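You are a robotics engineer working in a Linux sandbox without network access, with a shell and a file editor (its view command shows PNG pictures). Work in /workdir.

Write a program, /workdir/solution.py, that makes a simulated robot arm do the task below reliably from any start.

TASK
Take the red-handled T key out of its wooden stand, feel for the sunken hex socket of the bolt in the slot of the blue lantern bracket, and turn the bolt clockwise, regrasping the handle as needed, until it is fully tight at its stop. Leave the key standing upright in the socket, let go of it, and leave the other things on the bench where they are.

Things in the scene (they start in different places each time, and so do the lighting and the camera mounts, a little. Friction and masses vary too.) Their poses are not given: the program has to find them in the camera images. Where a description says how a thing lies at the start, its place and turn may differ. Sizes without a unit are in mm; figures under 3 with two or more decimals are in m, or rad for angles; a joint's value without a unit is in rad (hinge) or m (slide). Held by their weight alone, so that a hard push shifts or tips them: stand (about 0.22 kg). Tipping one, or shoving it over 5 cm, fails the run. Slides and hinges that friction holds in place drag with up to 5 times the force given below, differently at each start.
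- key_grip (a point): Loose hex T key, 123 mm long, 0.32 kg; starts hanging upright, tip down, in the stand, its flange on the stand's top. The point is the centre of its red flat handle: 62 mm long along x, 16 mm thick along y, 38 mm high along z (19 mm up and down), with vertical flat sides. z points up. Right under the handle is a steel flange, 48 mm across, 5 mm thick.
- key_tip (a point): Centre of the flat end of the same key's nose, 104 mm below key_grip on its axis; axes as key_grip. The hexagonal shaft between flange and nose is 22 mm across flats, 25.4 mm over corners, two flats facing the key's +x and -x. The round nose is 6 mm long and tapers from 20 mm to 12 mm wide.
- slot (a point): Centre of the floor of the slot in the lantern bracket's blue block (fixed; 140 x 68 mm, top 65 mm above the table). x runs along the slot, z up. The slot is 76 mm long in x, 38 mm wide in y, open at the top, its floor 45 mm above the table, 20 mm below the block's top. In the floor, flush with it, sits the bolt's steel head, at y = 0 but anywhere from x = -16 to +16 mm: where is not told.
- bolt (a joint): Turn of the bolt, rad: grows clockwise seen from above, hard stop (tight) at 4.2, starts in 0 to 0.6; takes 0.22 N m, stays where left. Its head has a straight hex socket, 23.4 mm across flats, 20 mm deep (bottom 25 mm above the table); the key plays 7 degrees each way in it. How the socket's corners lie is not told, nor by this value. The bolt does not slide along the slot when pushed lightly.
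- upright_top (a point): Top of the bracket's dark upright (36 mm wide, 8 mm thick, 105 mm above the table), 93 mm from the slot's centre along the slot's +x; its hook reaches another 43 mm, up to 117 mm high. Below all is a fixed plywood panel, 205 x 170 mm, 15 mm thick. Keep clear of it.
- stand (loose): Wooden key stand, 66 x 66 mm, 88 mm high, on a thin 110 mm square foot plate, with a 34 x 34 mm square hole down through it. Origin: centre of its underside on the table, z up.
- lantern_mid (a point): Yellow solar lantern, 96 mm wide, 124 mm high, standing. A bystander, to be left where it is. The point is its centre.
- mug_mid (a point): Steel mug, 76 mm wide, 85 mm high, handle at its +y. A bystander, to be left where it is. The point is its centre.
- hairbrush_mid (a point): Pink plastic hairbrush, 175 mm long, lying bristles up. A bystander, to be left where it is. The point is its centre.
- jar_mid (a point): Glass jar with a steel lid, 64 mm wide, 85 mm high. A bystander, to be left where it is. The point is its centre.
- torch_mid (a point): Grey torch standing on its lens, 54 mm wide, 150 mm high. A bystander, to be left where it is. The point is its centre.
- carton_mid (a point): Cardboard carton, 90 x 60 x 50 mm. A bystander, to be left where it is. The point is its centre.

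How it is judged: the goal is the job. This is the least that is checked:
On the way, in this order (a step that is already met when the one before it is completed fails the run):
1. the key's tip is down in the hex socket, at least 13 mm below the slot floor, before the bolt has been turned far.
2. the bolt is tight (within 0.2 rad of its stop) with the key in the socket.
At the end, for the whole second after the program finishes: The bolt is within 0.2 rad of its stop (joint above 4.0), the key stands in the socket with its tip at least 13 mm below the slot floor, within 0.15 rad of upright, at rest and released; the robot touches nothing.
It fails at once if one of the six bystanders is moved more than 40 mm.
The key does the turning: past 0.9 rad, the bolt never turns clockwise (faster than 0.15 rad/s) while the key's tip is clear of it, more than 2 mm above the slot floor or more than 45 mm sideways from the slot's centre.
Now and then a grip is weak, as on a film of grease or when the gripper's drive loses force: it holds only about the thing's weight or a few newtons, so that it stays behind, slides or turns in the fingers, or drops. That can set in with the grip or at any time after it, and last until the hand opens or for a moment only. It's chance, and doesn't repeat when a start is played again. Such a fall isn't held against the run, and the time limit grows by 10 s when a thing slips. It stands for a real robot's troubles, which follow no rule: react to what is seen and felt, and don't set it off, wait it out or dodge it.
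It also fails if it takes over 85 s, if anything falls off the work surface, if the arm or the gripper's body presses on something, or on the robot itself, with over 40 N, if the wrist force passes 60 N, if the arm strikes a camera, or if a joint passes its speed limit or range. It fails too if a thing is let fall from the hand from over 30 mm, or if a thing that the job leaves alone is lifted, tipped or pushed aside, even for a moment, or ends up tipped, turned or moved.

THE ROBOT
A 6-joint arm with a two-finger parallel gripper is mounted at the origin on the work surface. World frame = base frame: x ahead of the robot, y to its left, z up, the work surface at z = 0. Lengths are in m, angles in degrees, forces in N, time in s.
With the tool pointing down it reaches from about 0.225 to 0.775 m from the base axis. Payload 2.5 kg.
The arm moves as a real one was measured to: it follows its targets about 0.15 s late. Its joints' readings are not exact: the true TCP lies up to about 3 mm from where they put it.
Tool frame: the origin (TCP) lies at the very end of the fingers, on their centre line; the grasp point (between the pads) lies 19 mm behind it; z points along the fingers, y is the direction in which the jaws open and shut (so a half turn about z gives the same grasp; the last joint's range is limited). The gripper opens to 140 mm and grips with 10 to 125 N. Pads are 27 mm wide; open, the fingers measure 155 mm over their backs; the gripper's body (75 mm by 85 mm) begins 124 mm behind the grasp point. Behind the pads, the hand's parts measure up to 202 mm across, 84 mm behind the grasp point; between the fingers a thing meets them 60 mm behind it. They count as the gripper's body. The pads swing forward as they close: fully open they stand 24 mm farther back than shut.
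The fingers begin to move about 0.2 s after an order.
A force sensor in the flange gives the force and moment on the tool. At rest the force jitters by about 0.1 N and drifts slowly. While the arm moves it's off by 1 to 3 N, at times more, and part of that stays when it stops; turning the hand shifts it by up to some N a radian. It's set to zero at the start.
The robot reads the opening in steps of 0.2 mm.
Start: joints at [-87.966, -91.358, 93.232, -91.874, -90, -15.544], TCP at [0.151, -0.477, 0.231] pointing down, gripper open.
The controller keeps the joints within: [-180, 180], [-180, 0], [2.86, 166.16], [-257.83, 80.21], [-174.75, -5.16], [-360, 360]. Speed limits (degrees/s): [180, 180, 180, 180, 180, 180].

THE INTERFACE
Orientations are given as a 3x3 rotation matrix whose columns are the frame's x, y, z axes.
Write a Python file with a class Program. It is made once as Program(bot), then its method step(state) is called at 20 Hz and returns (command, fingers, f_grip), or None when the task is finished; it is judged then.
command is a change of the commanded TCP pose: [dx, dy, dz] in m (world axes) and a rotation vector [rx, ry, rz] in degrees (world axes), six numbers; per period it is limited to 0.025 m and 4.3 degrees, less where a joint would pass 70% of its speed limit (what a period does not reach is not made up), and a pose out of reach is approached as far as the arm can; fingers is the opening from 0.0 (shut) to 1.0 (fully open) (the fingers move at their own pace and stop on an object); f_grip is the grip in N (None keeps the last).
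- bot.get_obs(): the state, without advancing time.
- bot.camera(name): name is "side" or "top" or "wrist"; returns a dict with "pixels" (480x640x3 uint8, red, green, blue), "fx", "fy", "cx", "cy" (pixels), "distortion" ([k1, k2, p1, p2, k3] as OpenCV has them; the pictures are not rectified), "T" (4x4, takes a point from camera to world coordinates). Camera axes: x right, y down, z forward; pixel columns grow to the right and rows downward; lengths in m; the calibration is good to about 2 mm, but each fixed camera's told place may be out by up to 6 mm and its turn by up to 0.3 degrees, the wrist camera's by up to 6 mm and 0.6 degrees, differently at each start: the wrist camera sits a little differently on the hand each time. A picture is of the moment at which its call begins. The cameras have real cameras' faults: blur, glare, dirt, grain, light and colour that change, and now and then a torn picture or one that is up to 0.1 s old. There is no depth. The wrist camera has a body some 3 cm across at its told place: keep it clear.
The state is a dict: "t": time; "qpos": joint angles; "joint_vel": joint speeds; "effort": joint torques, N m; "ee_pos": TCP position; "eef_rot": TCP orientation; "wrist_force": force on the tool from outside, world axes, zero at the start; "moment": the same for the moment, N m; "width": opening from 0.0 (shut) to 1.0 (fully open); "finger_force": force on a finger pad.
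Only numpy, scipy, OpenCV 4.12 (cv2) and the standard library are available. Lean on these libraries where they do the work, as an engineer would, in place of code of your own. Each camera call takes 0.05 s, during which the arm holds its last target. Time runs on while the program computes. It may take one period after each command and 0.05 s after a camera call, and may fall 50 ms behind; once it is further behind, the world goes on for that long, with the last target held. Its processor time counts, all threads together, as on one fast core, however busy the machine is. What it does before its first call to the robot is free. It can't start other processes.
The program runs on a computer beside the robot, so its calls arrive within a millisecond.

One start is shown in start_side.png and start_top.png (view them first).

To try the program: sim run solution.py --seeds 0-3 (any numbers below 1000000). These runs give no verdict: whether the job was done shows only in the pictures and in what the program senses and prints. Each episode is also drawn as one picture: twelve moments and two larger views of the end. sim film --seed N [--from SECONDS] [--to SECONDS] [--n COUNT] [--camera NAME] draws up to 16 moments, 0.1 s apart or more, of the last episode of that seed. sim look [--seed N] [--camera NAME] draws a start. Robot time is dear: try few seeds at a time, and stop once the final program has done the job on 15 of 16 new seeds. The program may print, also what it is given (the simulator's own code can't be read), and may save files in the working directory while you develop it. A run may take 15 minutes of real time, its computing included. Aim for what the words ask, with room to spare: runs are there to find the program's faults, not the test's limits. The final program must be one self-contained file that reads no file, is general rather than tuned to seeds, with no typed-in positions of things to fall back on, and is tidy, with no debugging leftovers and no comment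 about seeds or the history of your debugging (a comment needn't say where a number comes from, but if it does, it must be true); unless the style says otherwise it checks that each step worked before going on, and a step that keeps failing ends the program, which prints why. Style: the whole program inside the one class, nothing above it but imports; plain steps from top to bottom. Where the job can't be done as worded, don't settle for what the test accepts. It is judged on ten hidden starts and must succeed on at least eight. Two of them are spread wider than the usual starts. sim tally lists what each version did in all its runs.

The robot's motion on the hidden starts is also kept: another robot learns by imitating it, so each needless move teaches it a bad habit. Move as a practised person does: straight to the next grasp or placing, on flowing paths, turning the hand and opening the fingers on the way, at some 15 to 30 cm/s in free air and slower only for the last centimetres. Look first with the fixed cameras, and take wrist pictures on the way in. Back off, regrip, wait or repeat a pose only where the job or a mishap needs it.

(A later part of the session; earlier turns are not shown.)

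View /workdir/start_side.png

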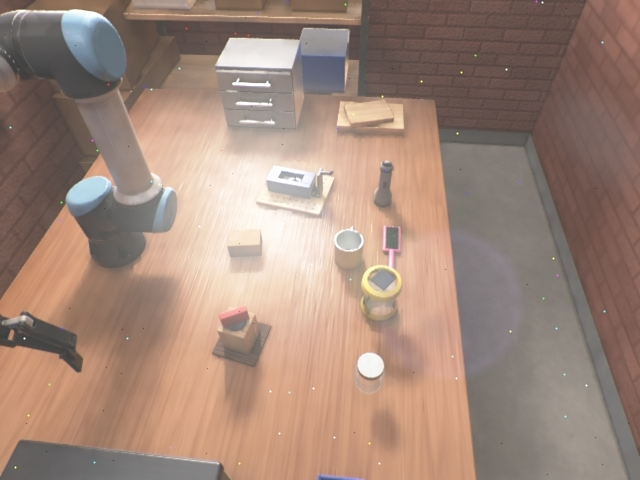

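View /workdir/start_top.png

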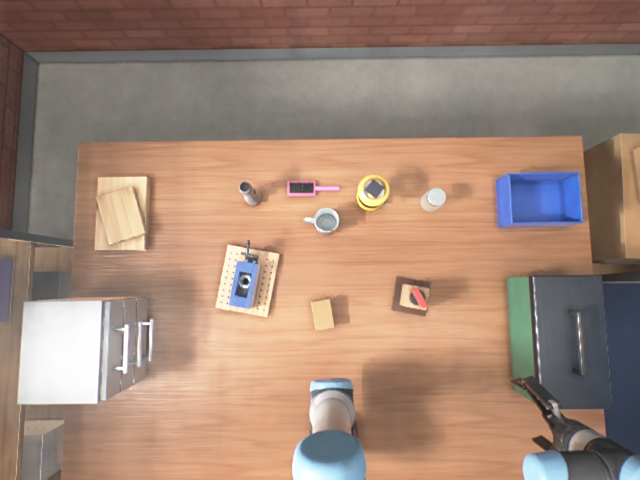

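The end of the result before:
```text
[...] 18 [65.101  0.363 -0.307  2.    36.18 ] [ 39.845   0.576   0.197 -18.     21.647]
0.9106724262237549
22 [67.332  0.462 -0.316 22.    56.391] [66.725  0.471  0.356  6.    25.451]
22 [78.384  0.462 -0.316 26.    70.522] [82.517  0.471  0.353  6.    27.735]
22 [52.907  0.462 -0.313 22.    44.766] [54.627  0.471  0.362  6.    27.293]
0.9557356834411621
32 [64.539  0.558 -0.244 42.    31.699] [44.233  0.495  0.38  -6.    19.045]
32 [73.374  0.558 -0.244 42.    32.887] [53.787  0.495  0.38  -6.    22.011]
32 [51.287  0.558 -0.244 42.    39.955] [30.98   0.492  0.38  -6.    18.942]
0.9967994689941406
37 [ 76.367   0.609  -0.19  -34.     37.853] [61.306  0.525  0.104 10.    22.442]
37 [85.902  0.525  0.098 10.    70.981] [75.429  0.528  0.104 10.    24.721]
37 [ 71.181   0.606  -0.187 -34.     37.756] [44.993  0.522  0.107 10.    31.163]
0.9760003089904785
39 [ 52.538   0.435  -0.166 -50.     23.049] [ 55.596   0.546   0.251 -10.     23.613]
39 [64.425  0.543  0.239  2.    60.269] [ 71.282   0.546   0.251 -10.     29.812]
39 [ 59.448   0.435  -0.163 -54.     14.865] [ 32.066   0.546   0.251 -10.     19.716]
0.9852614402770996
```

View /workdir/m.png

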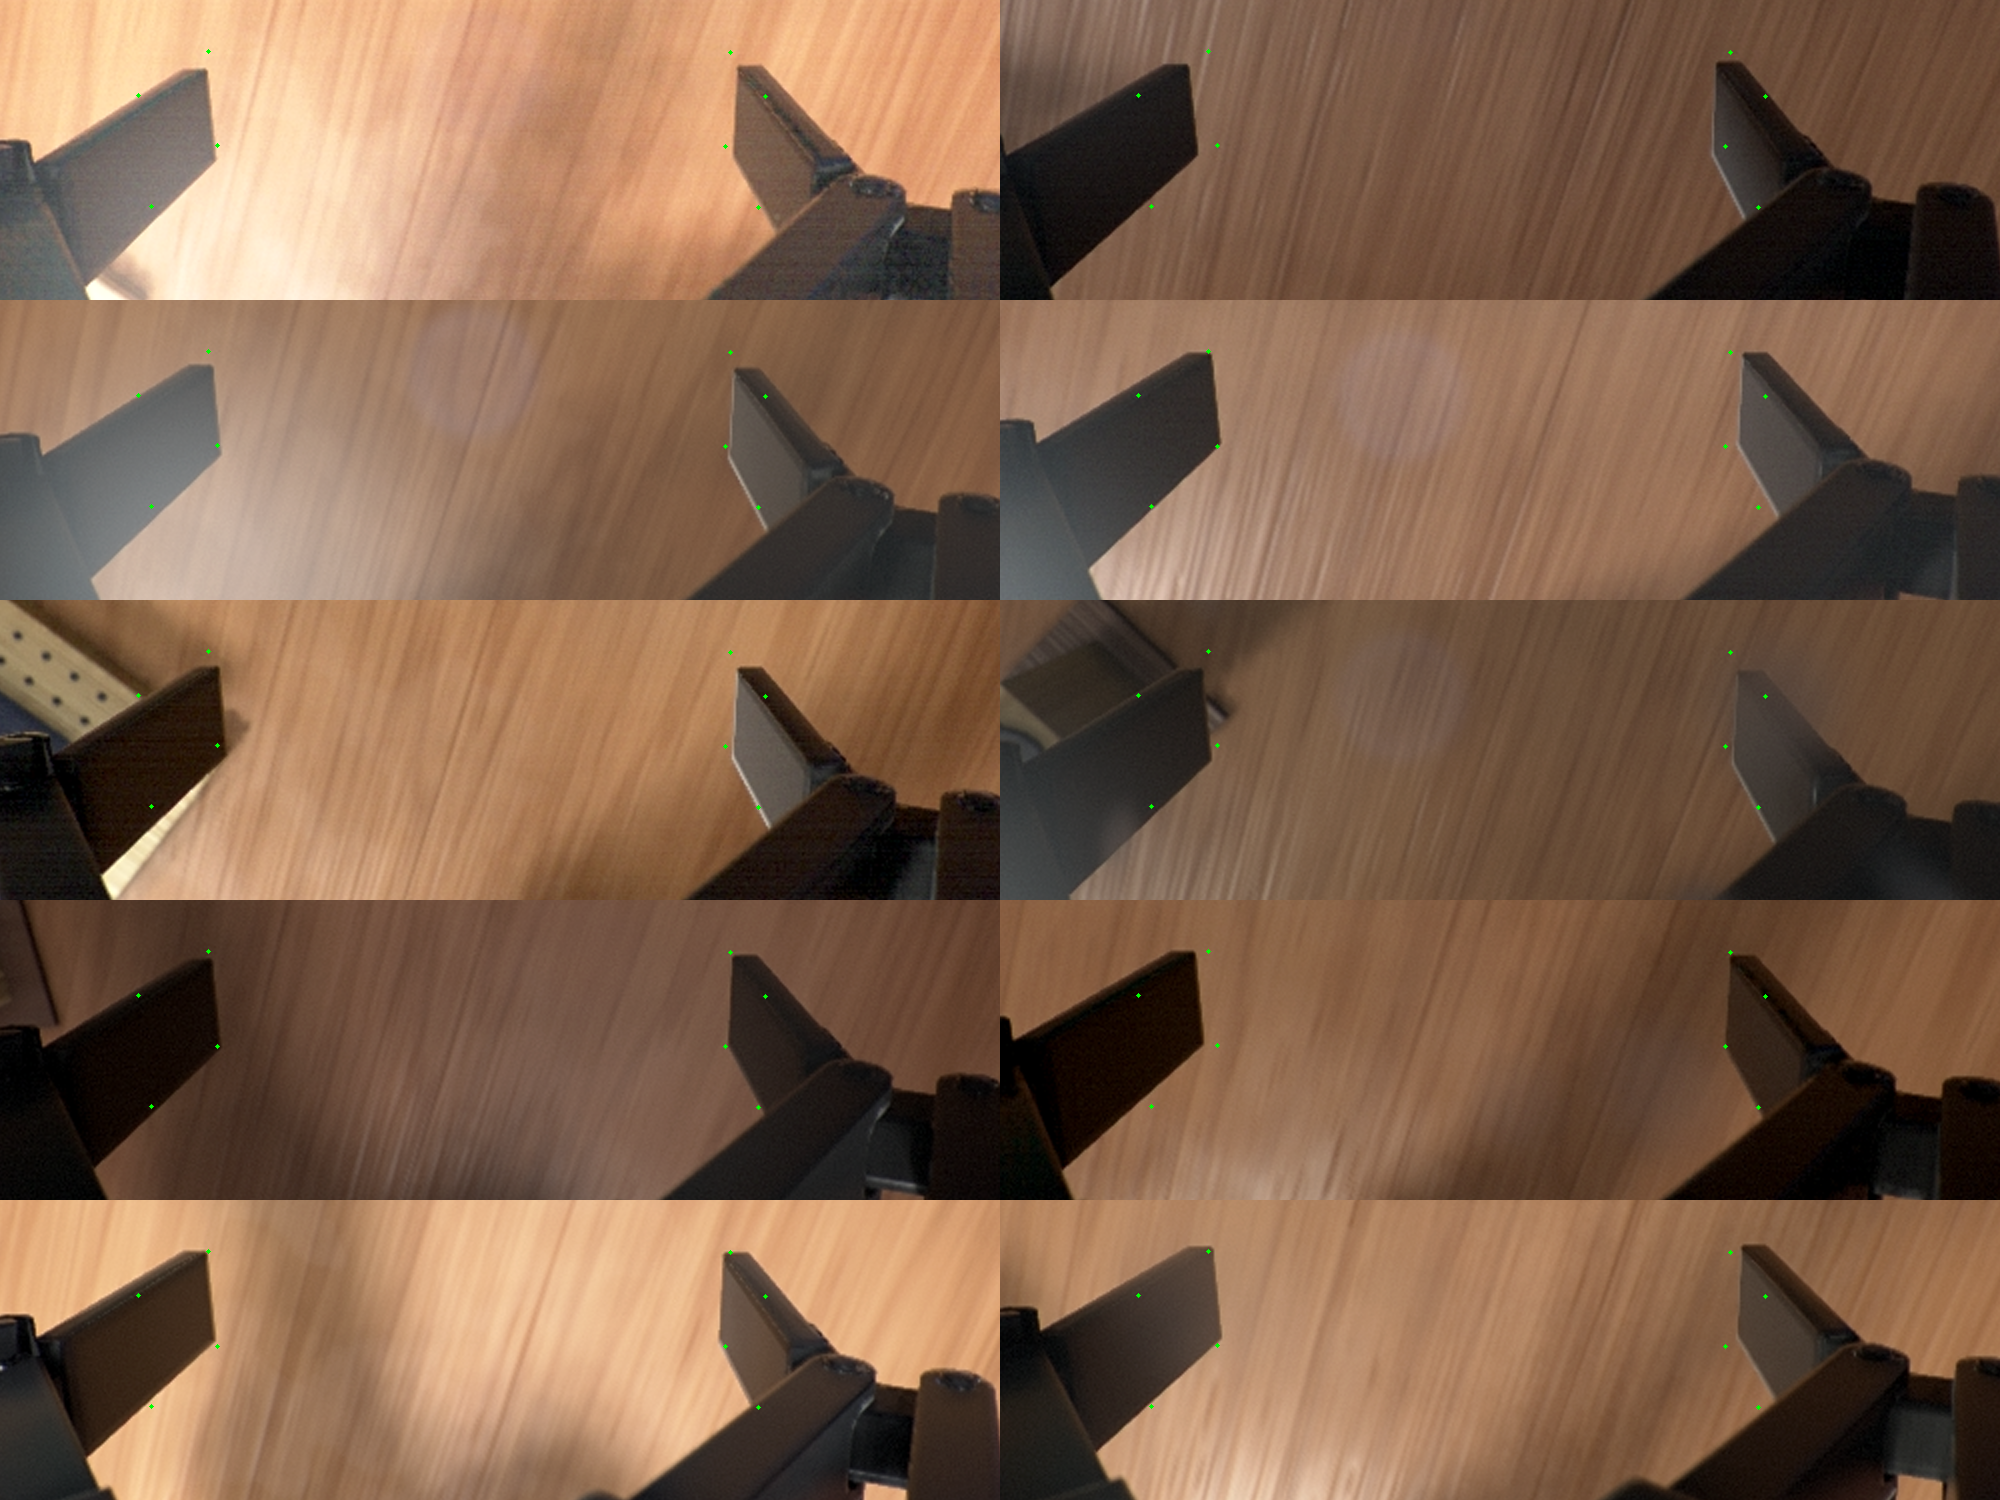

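```bash
cd /workdir; cat > dev/ex1.py <<'E'
import cv2,numpy as np,pickle,time
from scipy.spatial.transform import Rotation
def proj(c,P):
    T=c['T']; p=(P-T[:3,3])@T[:3,:3]
    x,y=p[...,0]/p[...,2],p[...,1]/p[...,2]; k1,k2,p1,p2,k3=c['distortion']; r=x*x+y*y
    g=1+r*(k1+r*(k2+r*k3))
    return np.stack([c['fx']*(x*g+2*p1*x*y+p2*(r+2*x*x))+c['cx'],c['fy']*(y*g+p1*(r+2*y*y)+2*p2*x*y)+c['cy']],-1)
def red(f):
    R,G,B=f[...,0],f[...,1],f[...,2]
    return np.maximum((R-G)-1.3*np.maximum(G-B,0)-2*np.maximum(B-G,0),0)
def blue(f): return f[...,2]-f[...,0]
def find(cams,z,feat,size,hole=None,res=.003):
    xs,ys=np.arange(.18,.82,res),np.arange(-.52,.52,res)
    X,Y=np.meshgrid(xs,ys); P=np.stack([X,Y,np.full_like(X,z)],-1)
    m=0
    for c,w in cams:
        uv=proj(c,P).astype(np.float32)
        f=cv2.GaussianBlur(cv2.medianBlur(c['pixels'],3).astype(np.float32),(0,0),.6)
        m=m+w*cv2.remap(feat(f),uv,None,cv2.INTER_LINEAR,borderMode=cv2.BORDER_REPLICATE)
    n=int(np.hypot(*size)/2/res)+6
    u,v=np.meshgrid(*[np.arange(-n,n+1)*res]*2)
    best=(-1e9,)
    for a in np.radians(np.arange(-90,90,3)):
        x,y=u*np.cos(a)+v*np.sin(a),-u*np.sin(a)+v*np.cos(a)
        box=lambda l,w:np.clip((l/2-abs(x))/res+.5,0,1)*np.clip((w/2-abs(y))/res+.5,0,1)
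        ins=box(*size)-(box(*hole) if hole else 0); out=box(size[0]+.024,size[1]+.024)-ins
        r=cv2.filter2D(m,-1,(ins/ins.sum()-out/out.sum()).astype(np.float32))
        _,s,_,(i,j)=cv2.minMaxLoc(r)
        if s>best[0]: best=(s,xs[i],ys[j],np.degrees(a))
    return best
class Program:
    def __init__(self,bot):
        self.bot=bot; self.g=self.run(); self.log=[]; self.pics=[]; self.w=1.; self.f=60; self.tag=''
    def step(self,s):
        self.s=s
        if not self.log:
            self.p=s['ee_pos'].copy(); self.yaw=np.degrees(np.arctan2(s['eef_rot'][1,0],s['eef_rot'][0,0]))
        self.log.append(dict(s,cp=self.p.copy(),cyaw=self.yaw,tag=self.tag))
        r=next(self.g,None)
        if r is None:
            pickle.dump((self.log,self.pics),open('/workdir/data/last.pkl','wb')); return None
        p,y=r; d=p-self.p; d*=min(1,.0245/(np.linalg.norm(d)+1e-9)); dy=np.clip(y-self.yaw,-4.2,4.2)
        self.p=self.p+d; self.yaw+=dy
        return [*d,0,0,dy],self.w,self.f
    def snap(self,n='wrist'):
        s=self.bot.get_obs(); c=self.bot.camera(n); c.update(s=s,tag=self.tag,name=n); self.pics.append(c); return c
    def go(self,pts,yaw,T,every=0):
        pts=np.array([self.p]+list(pts)); y0=self.yaw; t0=self.bot.get_obs()['t']; k=0
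        while True:
            k+=1
            if every and k%every==0: self.snap()
            u=min(1,(self.bot.get_obs()['t']+.05-t0)/T); s=u*u*(3-2*u); q=pts
            while len(q)>1: q=q[:-1]*(1-s)+q[1:]*s
            yield q[0],y0+(yaw-y0)*min(1,s*1.1)
            if u>=1: break
    def wait(self,T):
        for _ in range(int(T/.05)): yield self.p,self.yaw
    def run(self):
        self.tag='start'
        cams=[(self.snap('top'),.7),(self.snap('side'),.3)]; self.snap()
        k=find(cams,.124,red,(.062,.018)); b=find(cams,.062,blue,(.14,.068),(.076,.038)); print(k,b)
        self.pics[0]['found']=(k,b)
        yield self.p,self.yaw
        trav=np.degrees(np.arctan2(b[2]-k[2],b[1]-k[1]))
        yk=min([k[3]+a for a in(-180,0,180)],key=lambda y:abs(y-self.yaw)+abs(y-trav*.5))
        K=np.array([k[1],k[2],.102]); self.w=.4; self.tag='reach'
        yield from self.go([K+[0,0,.15],K+[0,0,.12],K+[0,0,.04]],yk,max(3,abs(yk-self.yaw)/50),3)
        yield from self.wait(.3); self.snap()
        yield from self.go([K],yk,.8); yield from self.wait(.3); self.snap()
        self.w=0; self.f=100; self.tag='close'; yield from self.wait(1.2); self.snap()
        self.tag='lift'
        yield from self.go([K+[0,0,.13]],yk,1.2); yield from self.wait(.5);self.snap()
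        self.tag='carry'
        yb=trav*.7; ex=np.array([np.cos(np.radians(yb)),np.sin(np.radians(yb)),0]); B=np.array([b[1],b[2],.094+.075])
        yield from self.go([B-ex*.12+[0,0,.08],B-ex*.03+[0,0,.02]],yb,max(3,abs(yb-self.yaw)/50),2)
        yield from self.wait(.4); self.snap()
        self.tag='over'
        yield from self.go([B],yb,.6); yield from self.wait(.5); self.snap()
        self.tag='down'; F0=self.s['wrist_force'].copy()
        while self.s['wrist_force'][2]-F0[2]<5 and self.p[2]>.12: yield self.p-[0,0,.0005],self.yaw
        yield from self.wait(.6); self.snap(); self.snap('side')
E
sim run dev/ex1.py --seeds 1; cp data/last.pkl data/e1.pkl; ls pics
```

```text
seed 1: ran (17.79 s, 0.39 s of it while the program computed)
  peaks (forces smoothed over 0.04 s; joint_speed as a share of its limit): {'wrist_N': 17.22, 'joint_speed': 0.28}
  printed:
    (69.0655517578125, np.float64(0.5460000000000003), np.float64(-0.24099999999999977), np.float64(-9.0)) (75.32308959960938, np.float64(0.4080000000000002), np.float64(0.09800000000000053), np.float64(21.0))
seed 1 drawn, picture: /workdir/pics/film_11_1.png
1 run
film_11_1.png
```

```bash
cd /workdir; cat > dev/show.py <<'E'
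import pickle,sys,cv2,numpy as np
log,pics=pickle.load(open(sys.argv[1],'rb'))
idx=eval(sys.argv[2]) if len(sys.argv)>2 else None
if idx is None:
    for i,c in enumerate(pics): print(i,c['name'],c['tag'],round(c['s']['t'],2),c['s']['ee_pos'].round(3))
else:
    ims=[]
    for i in idx:
        im=pics[i]['pixels'][...,::-1].copy(); cv2.putText(im,f"{i} {pics[i]['tag']} {pics[i]['s']['t']:.2f}",(5,20),0,.6,(0,255,0),2); ims.append(im)
    while len(ims)%3: ims.append(ims[0]*0)
    cv2.imwrite('m.png',np.vstack([np.hstack(ims[i:i+3]) for i in range(0,len(ims),3)]))
E
cat > dev/plog.py <<'E'
import pickle,sys,numpy as np
log,pics=pickle.load(open(sys.argv[1],'rb'))
a,b=float(sys.argv[2]),float(sys.argv[3]); st=int(sys.argv[4]) if len(sys.argv)>4 else 1
f=lambda v,n=1,w=6:' '.join(f'{x:{w}.{n}f}' for x in v)
for s in [s for s in log if a<=s['t']<=b][::st]:
    R=s['eef_rot']; yaw=np.degrees(np.arctan2(R[1,0],R[0,0]))
    print(f"{s['t']:5.2f} {s['tag'][:8]:8s} p{f(s['ee_pos']*1e3)} e{f((s['cp']-s['ee_pos'])*1e3,1,5)} y{s['cyaw']:7.1f}{(s['cyaw']-yaw+180)%360-180:5.1f} F{f(s['wrist_force'],1,5)} M{f(s['moment'],2,5)} w{s['width']*140:5.1f} f{s['finger_force']:5.1f}")
E
python dev/show.py data/e1.pkl;  python dev/plog.py data/e1.pkl 0 20 2
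```

View /workdir/pics/film_11_1.png

```text
0 top start 0.0 [ 0.151 -0.477  0.231]
1 side start 0.05 [ 0.151 -0.477  0.231]
2 wrist start 0.1 [ 0.151 -0.477  0.231]
3 wrist reach 0.69 [ 0.151 -0.477  0.231]
4 wrist reach 0.89 [ 0.161 -0.471  0.232]
5 wrist reach 1.09 [ 0.194 -0.452  0.233]
6 wrist reach 1.29 [ 0.243 -0.423  0.235]
7 wrist reach 1.49 [ 0.302 -0.388  0.237]
8 wrist reach 1.69 [ 0.364 -0.351  0.237]
9 wrist reach 1.89 [ 0.421 -0.316  0.235]
10 wrist reach 2.09 [ 0.468 -0.288  0.23 ]
11 wrist reach 2.29 [ 0.501 -0.268  0.222]
12 wrist reach 2.49 [ 0.523 -0.255  0.211]
13 wrist reach 2.69 [ 0.536 -0.247  0.198]
14 wrist reach 2.89 [ 0.543 -0.243  0.184]
15 wrist reach 3.09 [ 0.545 -0.242  0.17 ]
16 wrist reach 3.29 [ 0.546 -0.241  0.157]
17 wrist reach 3.49 [ 0.546 -0.241  0.147]
18 wrist reach 3.84 [ 0.546 -0.241  0.142]
19 wrist reach 4.99 [ 0.546 -0.241  0.102]
20 wrist close 6.19 [ 0.546 -0.241  0.102]
21 wrist lift 7.94 [ 0.546 -0.241  0.232]
22 wrist carry 8.04 [ 0.546 -0.241  0.232]
23 wrist carry 8.19 [ 0.545 -0.24   0.232]
24 wrist carry 8.34 [ 0.542 -0.235  0.232]
25 wrist carry 8.49 [ 0.534 -0.225  0.233]
26 wrist carry 8.64 [ 0.524 -0.21   0.234]
27 wrist carry 8.79 [ 0.511 -0.191  0.235]
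28 wrist carry 8.94 [ 0.496 -0.169  0.235]
29 wrist carry 9.09 [ 0.481 -0.146  0.236]
30 wrist carry 9.24 [ 0.466 -0.121  0.235]
31 wrist carry 9.39 [ 0.451 -0.096  0.234]
32 wrist carry 9.54 [ 0.438 -0.071  0.232]
33 wrist carry 9.69 [ 0.427 -0.048  0.229]
34 wrist carry 9.84 [ 0.418 -0.026  0.225]
35 wrist carry 9.99 [ 0.411 -0.006  0.22 ]
36 wrist carry 10.14 [0.406 0.012 0.215]
37 wrist carry 10.29 [0.402 0.027 0.21 ]
38 wrist carry 10.44 [0.401 0.04  0.205]
39 wrist carry 10.59 [0.4   0.051 0.199]
40 wrist carry 10.74 [0.401 0.059 0.195]
41 wrist carry 10.89 [0.401 0.064 0.192]
42 wrist carry 11.39 [0.402 0.069 0.189]
43 wrist over 12.59 [0.408 0.098 0.169]
44 wrist down 16.39 [0.408 0.098 0.138]
45 side down 16.44 [0.408 0.098 0.138]
 0.00          p 151.0 -476.7  231.2 e  0.0   0.0   0.0 y  -72.4  0.0 F  0.0   0.0   0.0 M 0.00  0.00  0.00 w140.0 f  0.0
 0.64 reach    p 151.0 -476.6  231.2 e  1.0   0.6   0.1 y  -72.4  0.1 F -0.1   0.0   0.1 M-0.01  0.01  0.00 w140.0 f  0.0
 0.79 reach    p 153.2 -475.4  231.3 e 12.7   7.6   0.7 y  -71.5  0.8 F -1.3  -0.2  -0.1 M-0.07  0.13 -0.01 w140.0 f  0.0
 0.89 reach    p 161.3 -470.6  231.6 e 22.0  13.2   1.2 y  -70.5  1.4 F -1.2  -0.8  -0.4 M-0.08  0.13 -0.00 w117.6 f  0.0
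 1.04 reach    p 182.5 -458.2  232.7 e 36.2  21.9   1.7 y  -68.2  2.3 F -2.8  -1.8   1.1 M-0.19  0.30 -0.00 w 80.2 f  0.0
 1.19 reach    p 217.9 -437.4  234.4 e 35.6  21.9   1.3 y  -65.2  3.1 F -0.5   0.4  -0.5 M 0.04 -0.01  0.00 w 56.1 f  0.0
 1.29 reach    p 242.8 -422.8  235.3 e 50.2  30.9   1.7 y  -62.8  3.5 F -1.5  -0.8   1.6 M-0.12  0.19  0.01 w 55.9 f  0.0
 1.44 reach    p 286.6 -396.8  236.7 e 48.4  29.9   0.8 y  -58.8  4.2 F  1.2   0.6  -1.2 M-0.11  0.22  0.00 w 55.9 f  0.0
 1.59 reach    p 334.9 -368.2  237.5 e 41.8  26.2  -0.2 y  -54.3  4.6 F  0.2   3.4  -1.0 M 0.12 -0.13  0.01 w 55.9 f  0.0
 1.69 reach    p 364.1 -350.8  237.4 e 49.1  30.6  -1.3 y  -51.2  4.9 F -0.6  -0.1  -0.3 M-0.05  0.09  0.01 w 55.9 f  0.0
 1.84 reach    p 407.2 -324.8  236.2 e 42.9  26.6  -3.1 y  -46.2  5.3 F -0.1   1.2   2.8 M-0.07  0.15  0.02 w 55.9 f  0.0
 1.99 reach    p 446.5 -301.1  233.3 e 33.9  20.9  -4.8 y  -41.0  5.4 F  1.0   2.1  -0.1 M 0.07 -0.06  0.02 w 55.9 f  0.0
 2.09 reach    p 468.0 -288.3  230.4 e 28.6  17.8  -6.0 y  -37.5  5.5 F  2.5   2.2  -0.4 M 0.06 -0.09  0.03 w 55.9 f  0.0
 2.24 reach    p 493.5 -272.7  224.8 e 22.1  13.6  -7.9 y  -32.3  5.7 F  2.7   2.7  -0.1 M-0.03  0.04  0.03 w 55.9 f  0.0
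 2.39 reach    p 513.7 -260.4  217.1 e 15.1   9.1  -9.2 y  -27.2  5.4 F  2.2   3.2   0.7 M 0.06 -0.06  0.05 w 55.9 f  0.0
 2.49 reach    p 523.3 -254.8  211.4 e 11.5   7.1 -10.2 y  -23.9  5.3 F  2.2   3.6   0.2 M 0.05 -0.05  0.05 w 55.9 f  0.0
 2.64 reach    p 533.5 -248.6  202.0 e  7.3   4.5 -11.5 y  -19.2  5.2 F  2.1   3.3   1.5 M 0.00 -0.01  0.05 w 55.9 f  0.0
 2.79 reach    p 539.9 -244.6  191.0 e  4.0   2.3 -11.5 y  -14.9  4.7 F  1.5   3.7   0.9 M 0.04 -0.03  0.06 w 55.9 f  0.0
 2.89 reach    p 542.5 -243.2  183.8 e  2.4   1.6 -11.6 y  -12.3  4.3 F  1.3   4.1   0.7 M 0.02 -0.03  0.06 w 55.9 f  0.0
 3.04 reach    p 544.7 -241.9  173.3 e  1.0   0.7 -11.2 y   -9.0  3.7 F  1.6   3.3   0.5 M 0.01 -0.03  0.08 w 55.9 f  0.0
 3.19 reach    p 545.5 -241.2  162.7 e  0.4   0.2  -9.4 y   -9.0  0.8 F  2.1   4.0  -0.7 M 0.02 -0.01  0.07 w 55.9 f  0.0
 3.29 reach    p 545.9 -241.1  156.9 e  0.1   0.1  -8.3 y   -9.0  0.2 F  2.2   4.9  -0.3 M 0.01 -0.03  0.08 w 55.9 f  0.0
 3.44 reach    p 546.0 -241.0  149.5 e  0.0   0.0  -5.8 y   -9.0  0.0 F  1.8   4.1   1.3 M 0.02 -0.02  0.08 w 55.9 f  0.0
 3.59 reach    p 546.0 -241.0  144.4 e  0.0  -0.0  -2.4 y   -9.0  0.0 F  1.9   4.6  -0.6 M 0.02 -0.01  0.08 w 55.9 f  0.0
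 3.69 reach    p 546.0 -241.0  142.8 e  0.0  -0.0  -0.8 y   -9.0  0.0 F  1.6   4.2  -0.2 M 0.02 -0.02  0.08 w 55.9 f  0.0
 3.79 reach    p 546.0 -241.0  142.2 e  0.0  -0.0  -0.2 y   -9.0  0.0 F  1.9   4.7  -0.1 M 0.02 -0.01  0.08 w 55.9 f  0.0
 3.94 reach    p 546.0 -241.0  142.0 e  0.0  -0.0  -0.5 y   -9.0 -0.0 F  1.8   4.6  -0.1 M 0.01 -0.01  0.08 w 55.9 f  0.0
 4.04 reach    p 546.0 -241.0  141.6 e -0.0   0.0  -3.3 y   -9.0 -0.0 F  1.5   4.9   0.3 M 0.02 -0.01  0.08 w 55.9 f  0.0
 4.14 reach    p 546.1 -241.0  139.3 e -0.1   0.0  -6.6 y   -9.0 -0.0 F  2.0   4.8   0.7 M 0.02 -0.01  0.08 w 55.9 f  0.0
 4.24 reach    p 546.1 -241.0  134.8 e -0.1   0.0  -9.1 y   -9.0  0.0 F  1.8   4.2   0.3 M 0.02 -0.01  0.08 w 55.9 f  0.0
 4.34 reach    p 546.1 -241.0  128.7 e -0.1   0.0 -10.4 y   -9.0 -0.0 F  1.7   4.1   0.7 M 0.01 -0.01  0.08 w 55.9 f  0.0
 4.44 reach    p 546.1 -241.0  121.6 e -0.1   0.0 -10.3 y   -9.0  0.0 F  1.6   3.8   0.7 M 0.02 -0.01  0.07 w 55.9 f  0.0
 4.54 reach    p 546.0 -241.0  114.6 e -0.0   0.0  -8.9 y   -9.0  0.0 F  2.1   4.2   0.6 M 0.02 -0.01  0.07 w 55.9 f  0.0
 4.64 reach    p 546.0 -241.0  108.6 e  0.0  -0.0  -6.1 y   -9.0  0.0 F  2.3   3.9   0.4 M 0.02 -0.02  0.08 w 55.9 f  0.0
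 4.74 reach    p 546.0 -241.0  104.5 e  0.0  -0.0  -2.5 y   -9.0 -0.0 F  2.2   4.3   0.0 M 0.01 -0.01  0.08 w 55.9 f  0.0
 4.84 reach    p 545.9 -241.0  102.7 e  0.1  -0.0  -0.7 y   -9.0 -0.0 F  1.9   4.4   0.3 M 0.02 -0.02  0.08 w 55.9 f  0.0
 4.94 reach    p 546.0 -241.0  102.2 e  0.0  -0.0  -0.2 y   -9.0  0.0 F  2.1   4.4   0.5 M 0.02 -0.02  0.08 w 55.9 f  0.0
 5.09 close    p 546.0 -241.0  102.0 e -0.0  -0.0  -0.0 y   -9.0 -0.0 F  1.7   4.2   0.7 M 0.01 -0.02  0.07 w 55.9 f  0.0
 5.19 close    p 546.0 -241.0  102.0 e -0.0  -0.0  -0.0 y   -9.0 -0.0 F  1.7   4.2   0.8 M 0.02 -0.02  0.08 w 55.9 f  0.0
 5.29 close    p 546.0 -241.0  102.0 e  0.0   0.0  -0.0 y   -9.0 -0.0 F  1.5   4.3   0.6 M 0.01 -0.02  0.08 w 46.2 f  0.0
 5.39 close    p 546.0 -241.2  102.1 e -0.0   0.2  -0.1 y   -9.0  0.0 F -0.3   1.7   0.8 M-0.53  0.33  0.08 w 21.1 f  0.4
 5.49 close    p 546.2 -241.2  102.4 e -0.2   0.2  -0.4 y   -9.0  0.0 F  1.5   3.8   4.9 M 0.02  0.12  0.08 w 12.1 f 99.1
 5.59 close    p 546.2 -241.2  102.5 e -0.2   0.2  -0.5 y   -9.0  0.0 F  1.4   3.9   5.1 M 0.02  0.11  0.08 w 12.1 f 99.1
 5.69 close    p 546.2 -241.2  102.4 e -0.2   0.2  -0.4 y   -9.0  0.0 F  1.3   3.7   5.2 M 0.02  0.11  0.08 w 12.1 f 99.1
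 5.79 close    p 546.2 -241.2  102.4 e -0.2   0.2  -0.4 y   -9.0  0.0 F  1.2   3.8   5.0 M 0.02  0.11  0.08 w 12.1 f 99.1
 5.89 close    p 546.2 -241.2  102.4 e -0.2   0.2  -0.4 y   -9.0  0.0 F  1.2   3.9   5.0 M 0.02  0.11  0.08 w 12.1 f 99.1
 5.99 close    p 546.2 -241.2  102.4 e -0.2   0.2  -0.4 y   -9.0  0.0 F  1.0   3.9   5.0 M 0.02  0.11  0.08 w 12.1 f 99.1
 6.09 close    p 546.2 -241.2  102.4 e -0.2   0.2  -0.4 y   -9.0  0.0 F  1.3   3.9   5.0 M 0.02  0.11  0.08 w 12.1 f 99.1
 6.19 close    p 546.2 -241.2  102.5 e -0.2   0.2  -0.5 y   -9.0  0.0 F  1.4   3.8   5.0 M 0.02  0.11  0.08 w 12.1 f 99.1
 6.34 lift     p 546.2 -241.2  102.5 e -0.2   0.2   2.1 y   -9.0  0.0 F  2.0   3.5   1.2 M-0.19 -0.21  0.07 w 12.1 f 98.7
 6.44 lift     p 545.8 -240.9  103.7 e  0.2  -0.1   7.9 y   -9.0  0.0 F  1.9   3.9  -3.5 M-0.17 -0.01  0.07 w 12.1 f 98.2
 6.54 lift     p 545.7 -240.9  108.9 e  0.3  -0.1  13.4 y   -9.0  0.0 F  1.7   4.3  -3.7 M-0.15 -0.01  0.08 w 12.1 f 98.2
 6.64 lift     p 545.8 -240.9  117.8 e  0.2  -0.1  17.9 y   -9.0  0.0 F  1.5   3.7  -3.5 M-0.08 -0.01  0.08 w 12.1 f 98.2
 6.74 lift     p 545.9 -240.9  129.8 e  0.1  -0.1  21.1 y   -9.0  0.0 F  1.7   3.2  -2.7 M 0.01 -0.00  0.07 w 12.1 f 98.2
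 6.84 lift     p 545.9 -241.0  144.0 e  0.1  -0.0  23.0 y   -9.0  0.0 F  1.5   5.1  -4.9 M 0.02  0.00  0.08 w 12.1 f 98.2
 6.94 lift     p 546.0 -241.0  159.4 e -0.0  -0.0  23.7 y   -9.0 -0.0 F  1.2   4.9  -2.8 M 0.02 -0.00  0.08 w 12.1 f 98.2
 7.04 lift     p 546.1 -241.0  175.4 e -0.1   0.0  22.9 y   -9.0 -0.0 F  2.2   4.7  -3.4 M 0.03  0.01  0.08 w 12.1 f 98.2
 7.14 lift     p 546.1 -241.1  190.8 e -0.1   0.1  20.9 y   -9.0 -0.0 F  1.5   5.2  -2.6 M 0.03  0.00  0.07 w 12.1 f 98.2
 7.24 lift     p 546.1 -241.1  204.8 e -0.1   0.1  17.6 y   -9.0 -0.0 F  1.5   3.6  -3.5 M 0.03  0.00  0.08 w 12.1 f 98.2
 7.34 lift     p 546.1 -241.1  216.6 e -0.1   0.1  12.9 y   -9.0 -0.0 F  0.9   4.1  -2.4 M 0.02  0.00  0.08 w 12.1 f 98.2
 7.44 lift     p 546.1 -241.0  225.1 e -0.1   0.0   6.9 y   -9.0 -0.0 F  1.3   4.5  -1.9 M 0.03  0.02  0.07 w 12.1 f 98.2
 7.54 lift     p 546.0 -241.0  229.7 e -0.0   0.0   2.3 y   -9.0 -0.0 F  1.1   4.2  -2.4 M 0.02  0.00  0.07 w 12.1 f 98.2
 7.64 lift     p 545.9 -241.0  231.2 e  0.1  -0.0   0.8 y   -9.0  0.0 F  1.5   4.1  -2.9 M 0.02  0.00  0.08 w 12.1 f 98.2
 7.74 lift     p 545.9 -240.9  231.6 e  0.1  -0.1   0.4 y   -9.0 -0.0 F  1.9   4.1  -2.7 M 0.02 -0.00  0.08 w 12.1 f 98.2
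 7.84 lift     p 545.9 -240.9  231.7 e  0.1  -0.1   0.3 y   -9.0 -0.0 F  1.7   4.4  -2.9 M 0.02  0.00  0.08 w 12.1 f 98.2
 7.94 lift     p 545.9 -240.9  231.7 e  0.1  -0.1   0.3 y   -9.0 -0.0 F  2.0   4.2  -2.9 M 0.02 -0.00  0.08 w 12.1 f 98.2
 8.14 carry    p 545.7 -240.7  231.7 e -2.1   2.9   0.5 y   -8.3  0.7 F  2.2   4.0  -2.6 M-0.03 -0.05  0.08 w 12.1 f 98.2
 8.29 carry    p 543.3 -237.3  231.9 e -6.2   8.6   1.0 y   -6.3  1.9 F  1.5   4.0  -2.0 M-0.04 -0.08  0.07 w 12.1 f 98.2
 8.44 carry    p 537.1 -228.7  232.6 e-10.1  14.1   1.2 y   -3.2  3.2 F  1.9   4.1  -3.0 M-0.02 -0.07  0.07 w 12.1 f 98.2
 8.59 carry    p 527.4 -215.1  233.5 e-13.1  18.7   1.2 y    1.0  4.3 F  1.8   5.0  -3.0 M 0.01 -0.06  0.08 w 12.1 f 98.2
 8.74 carry    p 515.1 -197.3  234.5 e-15.3  22.3   0.9 y    6.0  5.3 F  2.1   4.0  -3.1 M 0.02 -0.05  0.08 w 12.1 f 98.2
 8.89 carry    p 500.9 -176.4  235.3 e-16.5  24.8   0.5 y   11.8  6.1 F  1.0   4.1  -3.3 M 0.04 -0.03  0.08 w 12.1 f 98.2
 9.04 carry    p 485.8 -153.1  235.7 e-16.7  26.3  -0.2 y   18.0  6.7 F  1.9   4.9  -3.1 M 0.05 -0.01  0.10 w 12.1 f 98.3
 9.19 carry    p 470.5 -128.5  235.4 e-16.2  26.9  -1.0 y   24.5  6.9 F  1.6   5.7  -1.4 M 0.06 -0.01  0.10 w 12.1 f 98.3
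 9.34 carry    p 455.8 -103.5  234.4 e-15.0  26.7  -1.9 y   31.4  7.2 F -0.0   5.5  -2.4 M 0.06  0.02  0.10 w 12.1 f 98.3
 9.49 carry    p 442.3  -78.7  232.6 e-13.2  25.8  -2.8 y   38.5  7.3 F -0.2   7.2  -3.6 M 0.06  0.03  0.10 w 12.1 f 98.3
 9.64 carry    p 430.4  -54.8  229.8 e-11.1  24.3  -3.7 y   45.7  7.4 F -0.8   6.3  -2.9 M 0.06  0.05  0.10 w 12.1 f 98.3
 9.79 carry    p 420.4  -32.4  226.2 e -8.8  22.4  -4.5 y   52.9  7.4 F -0.8   6.0  -1.1 M 0.07  0.06  0.10 w 12.1 f 98.3
 9.94 carry    p 412.6  -11.8  221.9 e -6.4  20.1  -5.2 y   59.9  7.3 F -1.3   7.2  -3.2 M 0.07  0.06  0.11 w 12.1 f 98.3
10.09 carry    p 406.9    6.6  216.9 e -4.2  17.7  -5.6 y   66.5  7.1 F -0.7   7.5  -2.7 M 0.07  0.06  0.11 w 12.1 f 98.3
10.24 carry    p 403.1   22.7  211.6 e -2.3  15.1  -5.7 y   72.2  6.4 F -2.1   7.3  -1.5 M 0.08  0.07  0.11 w 12.1 f 98.3
10.39 carry    p 401.1   36.4  206.2 e -0.8  12.4  -5.5 y   77.2  5.6 F -2.4   7.4  -2.6 M 0.07  0.06  0.10 w 12.1 f 98.3
10.54 carry    p 400.3   47.6  201.0 e  0.2   9.8  -5.0 y   78.5  2.0 F -3.3   7.0  -3.4 M 0.05  0.04  0.11 w 12.1 f 98.3
10.69 carry    p 400.4   56.4  196.3 e  0.8   7.2  -4.0 y   78.5  0.3 F -3.2   6.8  -2.7 M 0.07  0.04  0.10 w 12.1 f 98.3
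10.84 carry    p 400.9   62.7  192.6 e  0.8   4.6  -2.7 y   78.5  0.0 F -3.3   7.9  -2.3 M 0.07  0.02  0.10 w 12.1 f 98.3
10.99 carry    p 401.5   66.7  190.0 e  0.5   1.9  -1.0 y   78.5  0.0 F -2.7   7.3  -2.6 M 0.07  0.01  0.10 w 12.1 f 98.3
11.09 carry    p 401.7   68.0  189.2 e  0.3   0.6  -0.2 y   78.5 -0.0 F -3.1   7.3  -2.6 M 0.05  0.01  0.10 w 12.1 f 98.3
11.19 carry    p 401.8   68.4  188.9 e  0.2   0.2   0.1 y   78.5 -0.0 F -3.0   7.6  -2.5 M 0.04  0.01  0.10 w 12.1 f 98.3
11.29 carry    p 401.8   68.6  188.8 e  0.2   0.0   0.2 y   78.5 -0.0 F -2.6   7.2  -2.6 M 0.03  0.01  0.10 w 12.1 f 98.3
11.39 carry    p 401.9   68.6  188.8 e  0.2  -0.0   0.2 y   78.5 -0.0 F -2.7   7.3  -2.7 M 0.03  0.01  0.10 w 12.1 f 98.3
11.54 over     p 401.9   68.7  188.7 e  0.6   2.0  -1.2 y   78.5  0.0 F -3.2   7.0  -2.4 M-0.01  0.02  0.11 w 12.1 f 98.3
11.64 over     p 402.3   70.3  187.7 e  1.3   6.0  -3.9 y   78.5  0.0 F -3.1   6.4  -2.3 M-0.06  0.03  0.10 w 12.1 f 98.3
11.74 over     p 403.1   74.3  184.9 e  1.9   9.0  -5.9 y   78.5  0.0 F -2.7   6.5  -2.1 M-0.03  0.03  0.10 w 12.1 f 98.3
11.84 over     p 404.4   80.4  180.8 e  2.1  10.0  -6.6 y   78.5  0.0 F -3.3   6.6  -1.3 M 0.01  0.02  0.10 w 12.1 f 98.3
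11.94 over     p 405.7   87.1  176.2 e  1.9   8.7  -5.7 y   78.5  0.0 F -2.6   6.9  -2.2 M 0.06  0.01  0.10 w 12.1 f 98.3
12.04 over     p 406.8   92.9  172.2 e  1.2   5.1  -3.2 y   78.5 -0.0 F -2.2   7.6  -2.8 M 0.11 -0.00  0.10 w 12.1 f 98.3
12.14 over     p 407.4   96.4  169.9 e  0.6   1.6  -0.9 y   78.5 -0.0 F -2.9   8.0  -2.9 M 0.10  0.00  0.10 w 12.1 f 98.3
12.24 over     p 407.7   97.6  169.1 e  0.3   0.4  -0.1 y   78.5 -0.0 F -3.0   7.5  -2.2 M 0.05  0.01  0.11 w 12.1 f 98.3
12.34 over     p 407.8   97.9  168.9 e  0.2   0.1   0.1 y   78.5 -0.0 F -3.0   7.1  -2.5 M 0.04  0.01  0.10 w 12.1 f 98.3
12.44 over     p 407.8   98.0  168.8 e  0.2   0.0   0.2 y   78.5 -0.0 F -2.9   7.2  -2.2 M 0.04  0.01  0.10 w 12.1 f 98.3
12.54 over     p 407.8   98.0  168.8 e  0.2  -0.0   0.2 y   78.5 -0.0 F -3.2   7.3  -2.4 M 0.03  0.01  0.10 w 12.1 f 98.3
12.69 down     p 407.8   98.0  168.8 e  0.2  -0.0  -0.3 y   78.5 -0.0 F -3.2   7.5  -1.9 M 0.03  0.02  0.10 w 12.1 f 98.3
12.79 down     p 407.9   98.0  168.5 e  0.1  -0.0  -1.0 y   78.5  0.0 F -3.3   7.4  -2.1 M 0.04  0.01  0.10 w 12.1 f 98.3
12.89 down     p 407.8   98.0  167.7 e  0.2  -0.0  -1.2 y   78.5  0.0 F -2.8   7.3  -2.4 M 0.04  0.01  0.10 w 12.1 f 98.3
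12.99 down     p 407.8   98.0  166.7 e  0.2  -0.0  -1.2 y   78.5 -0.0 F -2.6   7.2  -2.1 M 0.03  0.01  0.10 w 12.1 f 98.3
13.09 down     p 407.8   98.0  165.8 e  0.2  -0.0  -1.3 y   78.5 -0.0 F -2.8   7.9  -2.4 M 0.03  0.01  0.10 w 12.1 f 98.3
13.19 down     p 407.8   98.0  164.8 e  0.2  -0.0  -1.3 y   78.5 -0.0 F -3.2   7.5  -2.3 M 0.04  0.01  0.10 w 12.1 f 98.3
13.29 down     p 407.8   98.0  163.8 e  0.2  -0.0  -1.3 y   78.5  0.0 F -2.9   7.9  -2.1 M 0.03  0.01  0.10 w 12.1 f 98.3
13.39 down     p 407.8   98.0  162.8 e  0.2  -0.0  -1.3 y   78.5 -0.0 F -3.0   7.8  -2.3 M 0.04  0.01  0.10 w 12.1 f 98.3
13.49 down     p 407.8   98.0  161.8 e  0.2  -0.0  -1.3 y   78.5 -0.0 F -3.1   7.6  -2.1 M 0.04  0.00  0.10 w 12.1 f 98.3
13.59 down     p 407.8   98.0  160.8 e  0.2  -0.0  -1.3 y   78.5 -0.0 F -2.8   7.3  -2.1 M 0.03  0.01  0.10 w 12.1 f 98.3
13.69 down     p 407.8   98.0  159.8 e  0.2  -0.0  -1.3 y   78.5 -0.0 F -2.7   7.6  -2.4 M 0.04  0.01  0.10 w 12.1 f 98.3
13.79 down     p 407.8   98.0  158.8 e  0.2  -0.0  -1.3 y   78.5 -0.0 F -2.6   7.8  -2.6 M 0.03  0.02  0.10 w 12.1 f 98.3
13.89 down     p 407.8   98.0  157.8 e  0.2  -0.0  -1.3 y   78.5 -0.0 F -2.8   7.5  -2.8 M 0.03  0.01  0.10 w 12.1 f 98.3
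13.99 down     p 407.8   98.0  156.8 e  0.2  -0.0  -1.3 y   78.5  0.0 F -2.6   7.7  -2.4 M 0.04  0.01  0.10 w 12.1 f 98.3
14.09 down     p 407.8   98.0  155.8 e  0.2  -0.0  -1.3 y   78.5  0.0 F -3.0   7.8  -2.1 M 0.03  0.01  0.11 w 12.1 f 98.3
14.19 down     p 407.8   98.0  154.8 e  0.2  -0.0  -1.3 y   78.5  0.0 F -2.6   7.6  -1.8 M 0.04  0.01  0.10 w 12.1 f 98.3
14.29 down     p 407.8   98.0  153.8 e  0.2  -0.0  -1.3 y   78.5 -0.0 F -2.9   8.1  -2.0 M 0.04  0.01  0.10 w 12.1 f 98.3
14.39 down     p 407.8   98.0  152.8 e  0.2  -0.0  -1.3 y   78.5 -0.0 F -3.1   7.6  -2.3 M 0.04  0.01  0.11 w 12.1 f 98.3
14.49 down     p 407.8   98.0  151.8 e  0.2  -0.0  -1.3 y   78.5  0.0 F -3.1   7.9  -2.4 M 0.03  0.01  0.10 w 12.1 f 98.3
14.59 down     p 407.8   98.0  150.8 e  0.2  -0.0  -1.3 y   78.5  0.0 F -3.0   7.9  -2.6 M 0.03  0.01  0.11 w 12.1 f 98.3
14.69 down     p 407.8   98.0  149.8 e  0.2  -0.0  -1.3 y   78.5 -0.0 F -2.9   7.6  -2.5 M 0.04  0.01  0.11 w 12.1 f 98.3
14.79 down     p 407.8   98.0  148.8 e  0.2  -0.0  -1.3 y   78.5 -0.0 F -2.7   7.4  -2.3 M 0.04  0.01  0.10 w 12.1 f 98.3
14.89 down     p 407.8   98.0  147.8 e  0.2  -0.0  -1.3 y   78.5 -0.0 F -2.8   7.7  -2.5 M 0.03  0.01  0.11 w 12.1 f 98.3
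14.99 down     p 407.8   98.0  146.8 e  0.2  -0.0  -1.3 y   78.5  0.0 F -3.0   7.8  -2.1 M 0.04  0.01  0.11 w 12.1 f 98.3
15.09 down     p 407.8   98.0  145.8 e  0.2  -0.0  -1.3 y   78.5 -0.0 F -3.0   7.3  -2.0 M 0.04  0.01  0.11 w 12.1 f 98.3
15.19 down     p 407.8   98.0  144.8 e  0.2  -0.0  -1.3 y   78.5 -0.0 F -3.2   7.3  -2.6 M 0.03  0.02  0.10 w 12.1 f 98.3
15.29 down     p 407.8   98.0  143.8 e  0.2  -0.0  -1.3 y   78.5 -0.0 F -3.1   7.6  -2.5 M 0.03  0.02  0.10 w 12.1 f 98.3
15.39 down     p 407.8   98.0  142.8 e  0.2  -0.0  -1.3 y   78.5  0.0 F -2.9   7.4  -2.3 M 0.03  0.01  0.11 w 12.1 f 98.3
15.49 down     p 407.8   98.0  141.8 e  0.2  -0.0  -1.3 y   78.5 -0.0 F -2.8   7.3  -2.4 M 0.03  0.01  0.10 w 12.1 f 98.3
15.59 down     p 407.8   98.0  140.8 e  0.2  -0.0  -1.3 y   78.5 -0.0 F -3.1   7.4  -2.6 M 0.03  0.01  0.10 w 12.1 f 98.3
15.69 down     p 407.8   98.0  139.8 e  0.2  -0.0  -1.3 y   78.5 -0.0 F -2.9   7.5  -2.8 M 0.03  0.01  0.10 w 12.1 f 98.3
15.79 down     p 407.8   98.0  138.8 e  0.2  -0.0  -1.3 y   78.5 -0.0 F -3.0   7.7  -2.6 M 0.04  0.02  0.10 w 12.1 f 98.3
15.89 down     p 408.1   98.0  138.1 e -0.1   0.0  -1.1 y   78.5 -0.0 F -5.5   7.7   9.2 M 0.12  0.98  0.12 w 12.1 f 99.6
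15.99 down     p 408.3   98.0  137.9 e -0.3   0.0  -0.9 y   78.5 -0.0 F -6.7   7.5  15.0 M 0.16  1.57  0.13 w 12.1 f100.3
16.09 down     p 408.4   98.0  137.9 e -0.4   0.0  -0.9 y   78.5 -0.0 F -7.4   7.6  16.4 M 0.18  1.75  0.12 w 12.1 f100.4
16.19 down     p 408.4   98.0  137.9 e -0.4   0.0  -0.9 y   78.5 -0.0 F -7.2   7.6  16.9 M 0.19  1.79  0.12 w 12.1 f100.5
16.29 down     p 408.4   98.0  137.9 e -0.4   0.0  -0.9 y   78.5 -0.0 F -7.3   7.7  17.0 M 0.18  1.81  0.12 w 12.1 f100.5
16.39 down     p 408.4   98.0  137.9 e -0.4   0.0  -0.9 y   78.5 -0.0 F -7.5   7.8  16.9 M 0.18  1.82  0.12 w 12.1 f100.5
```

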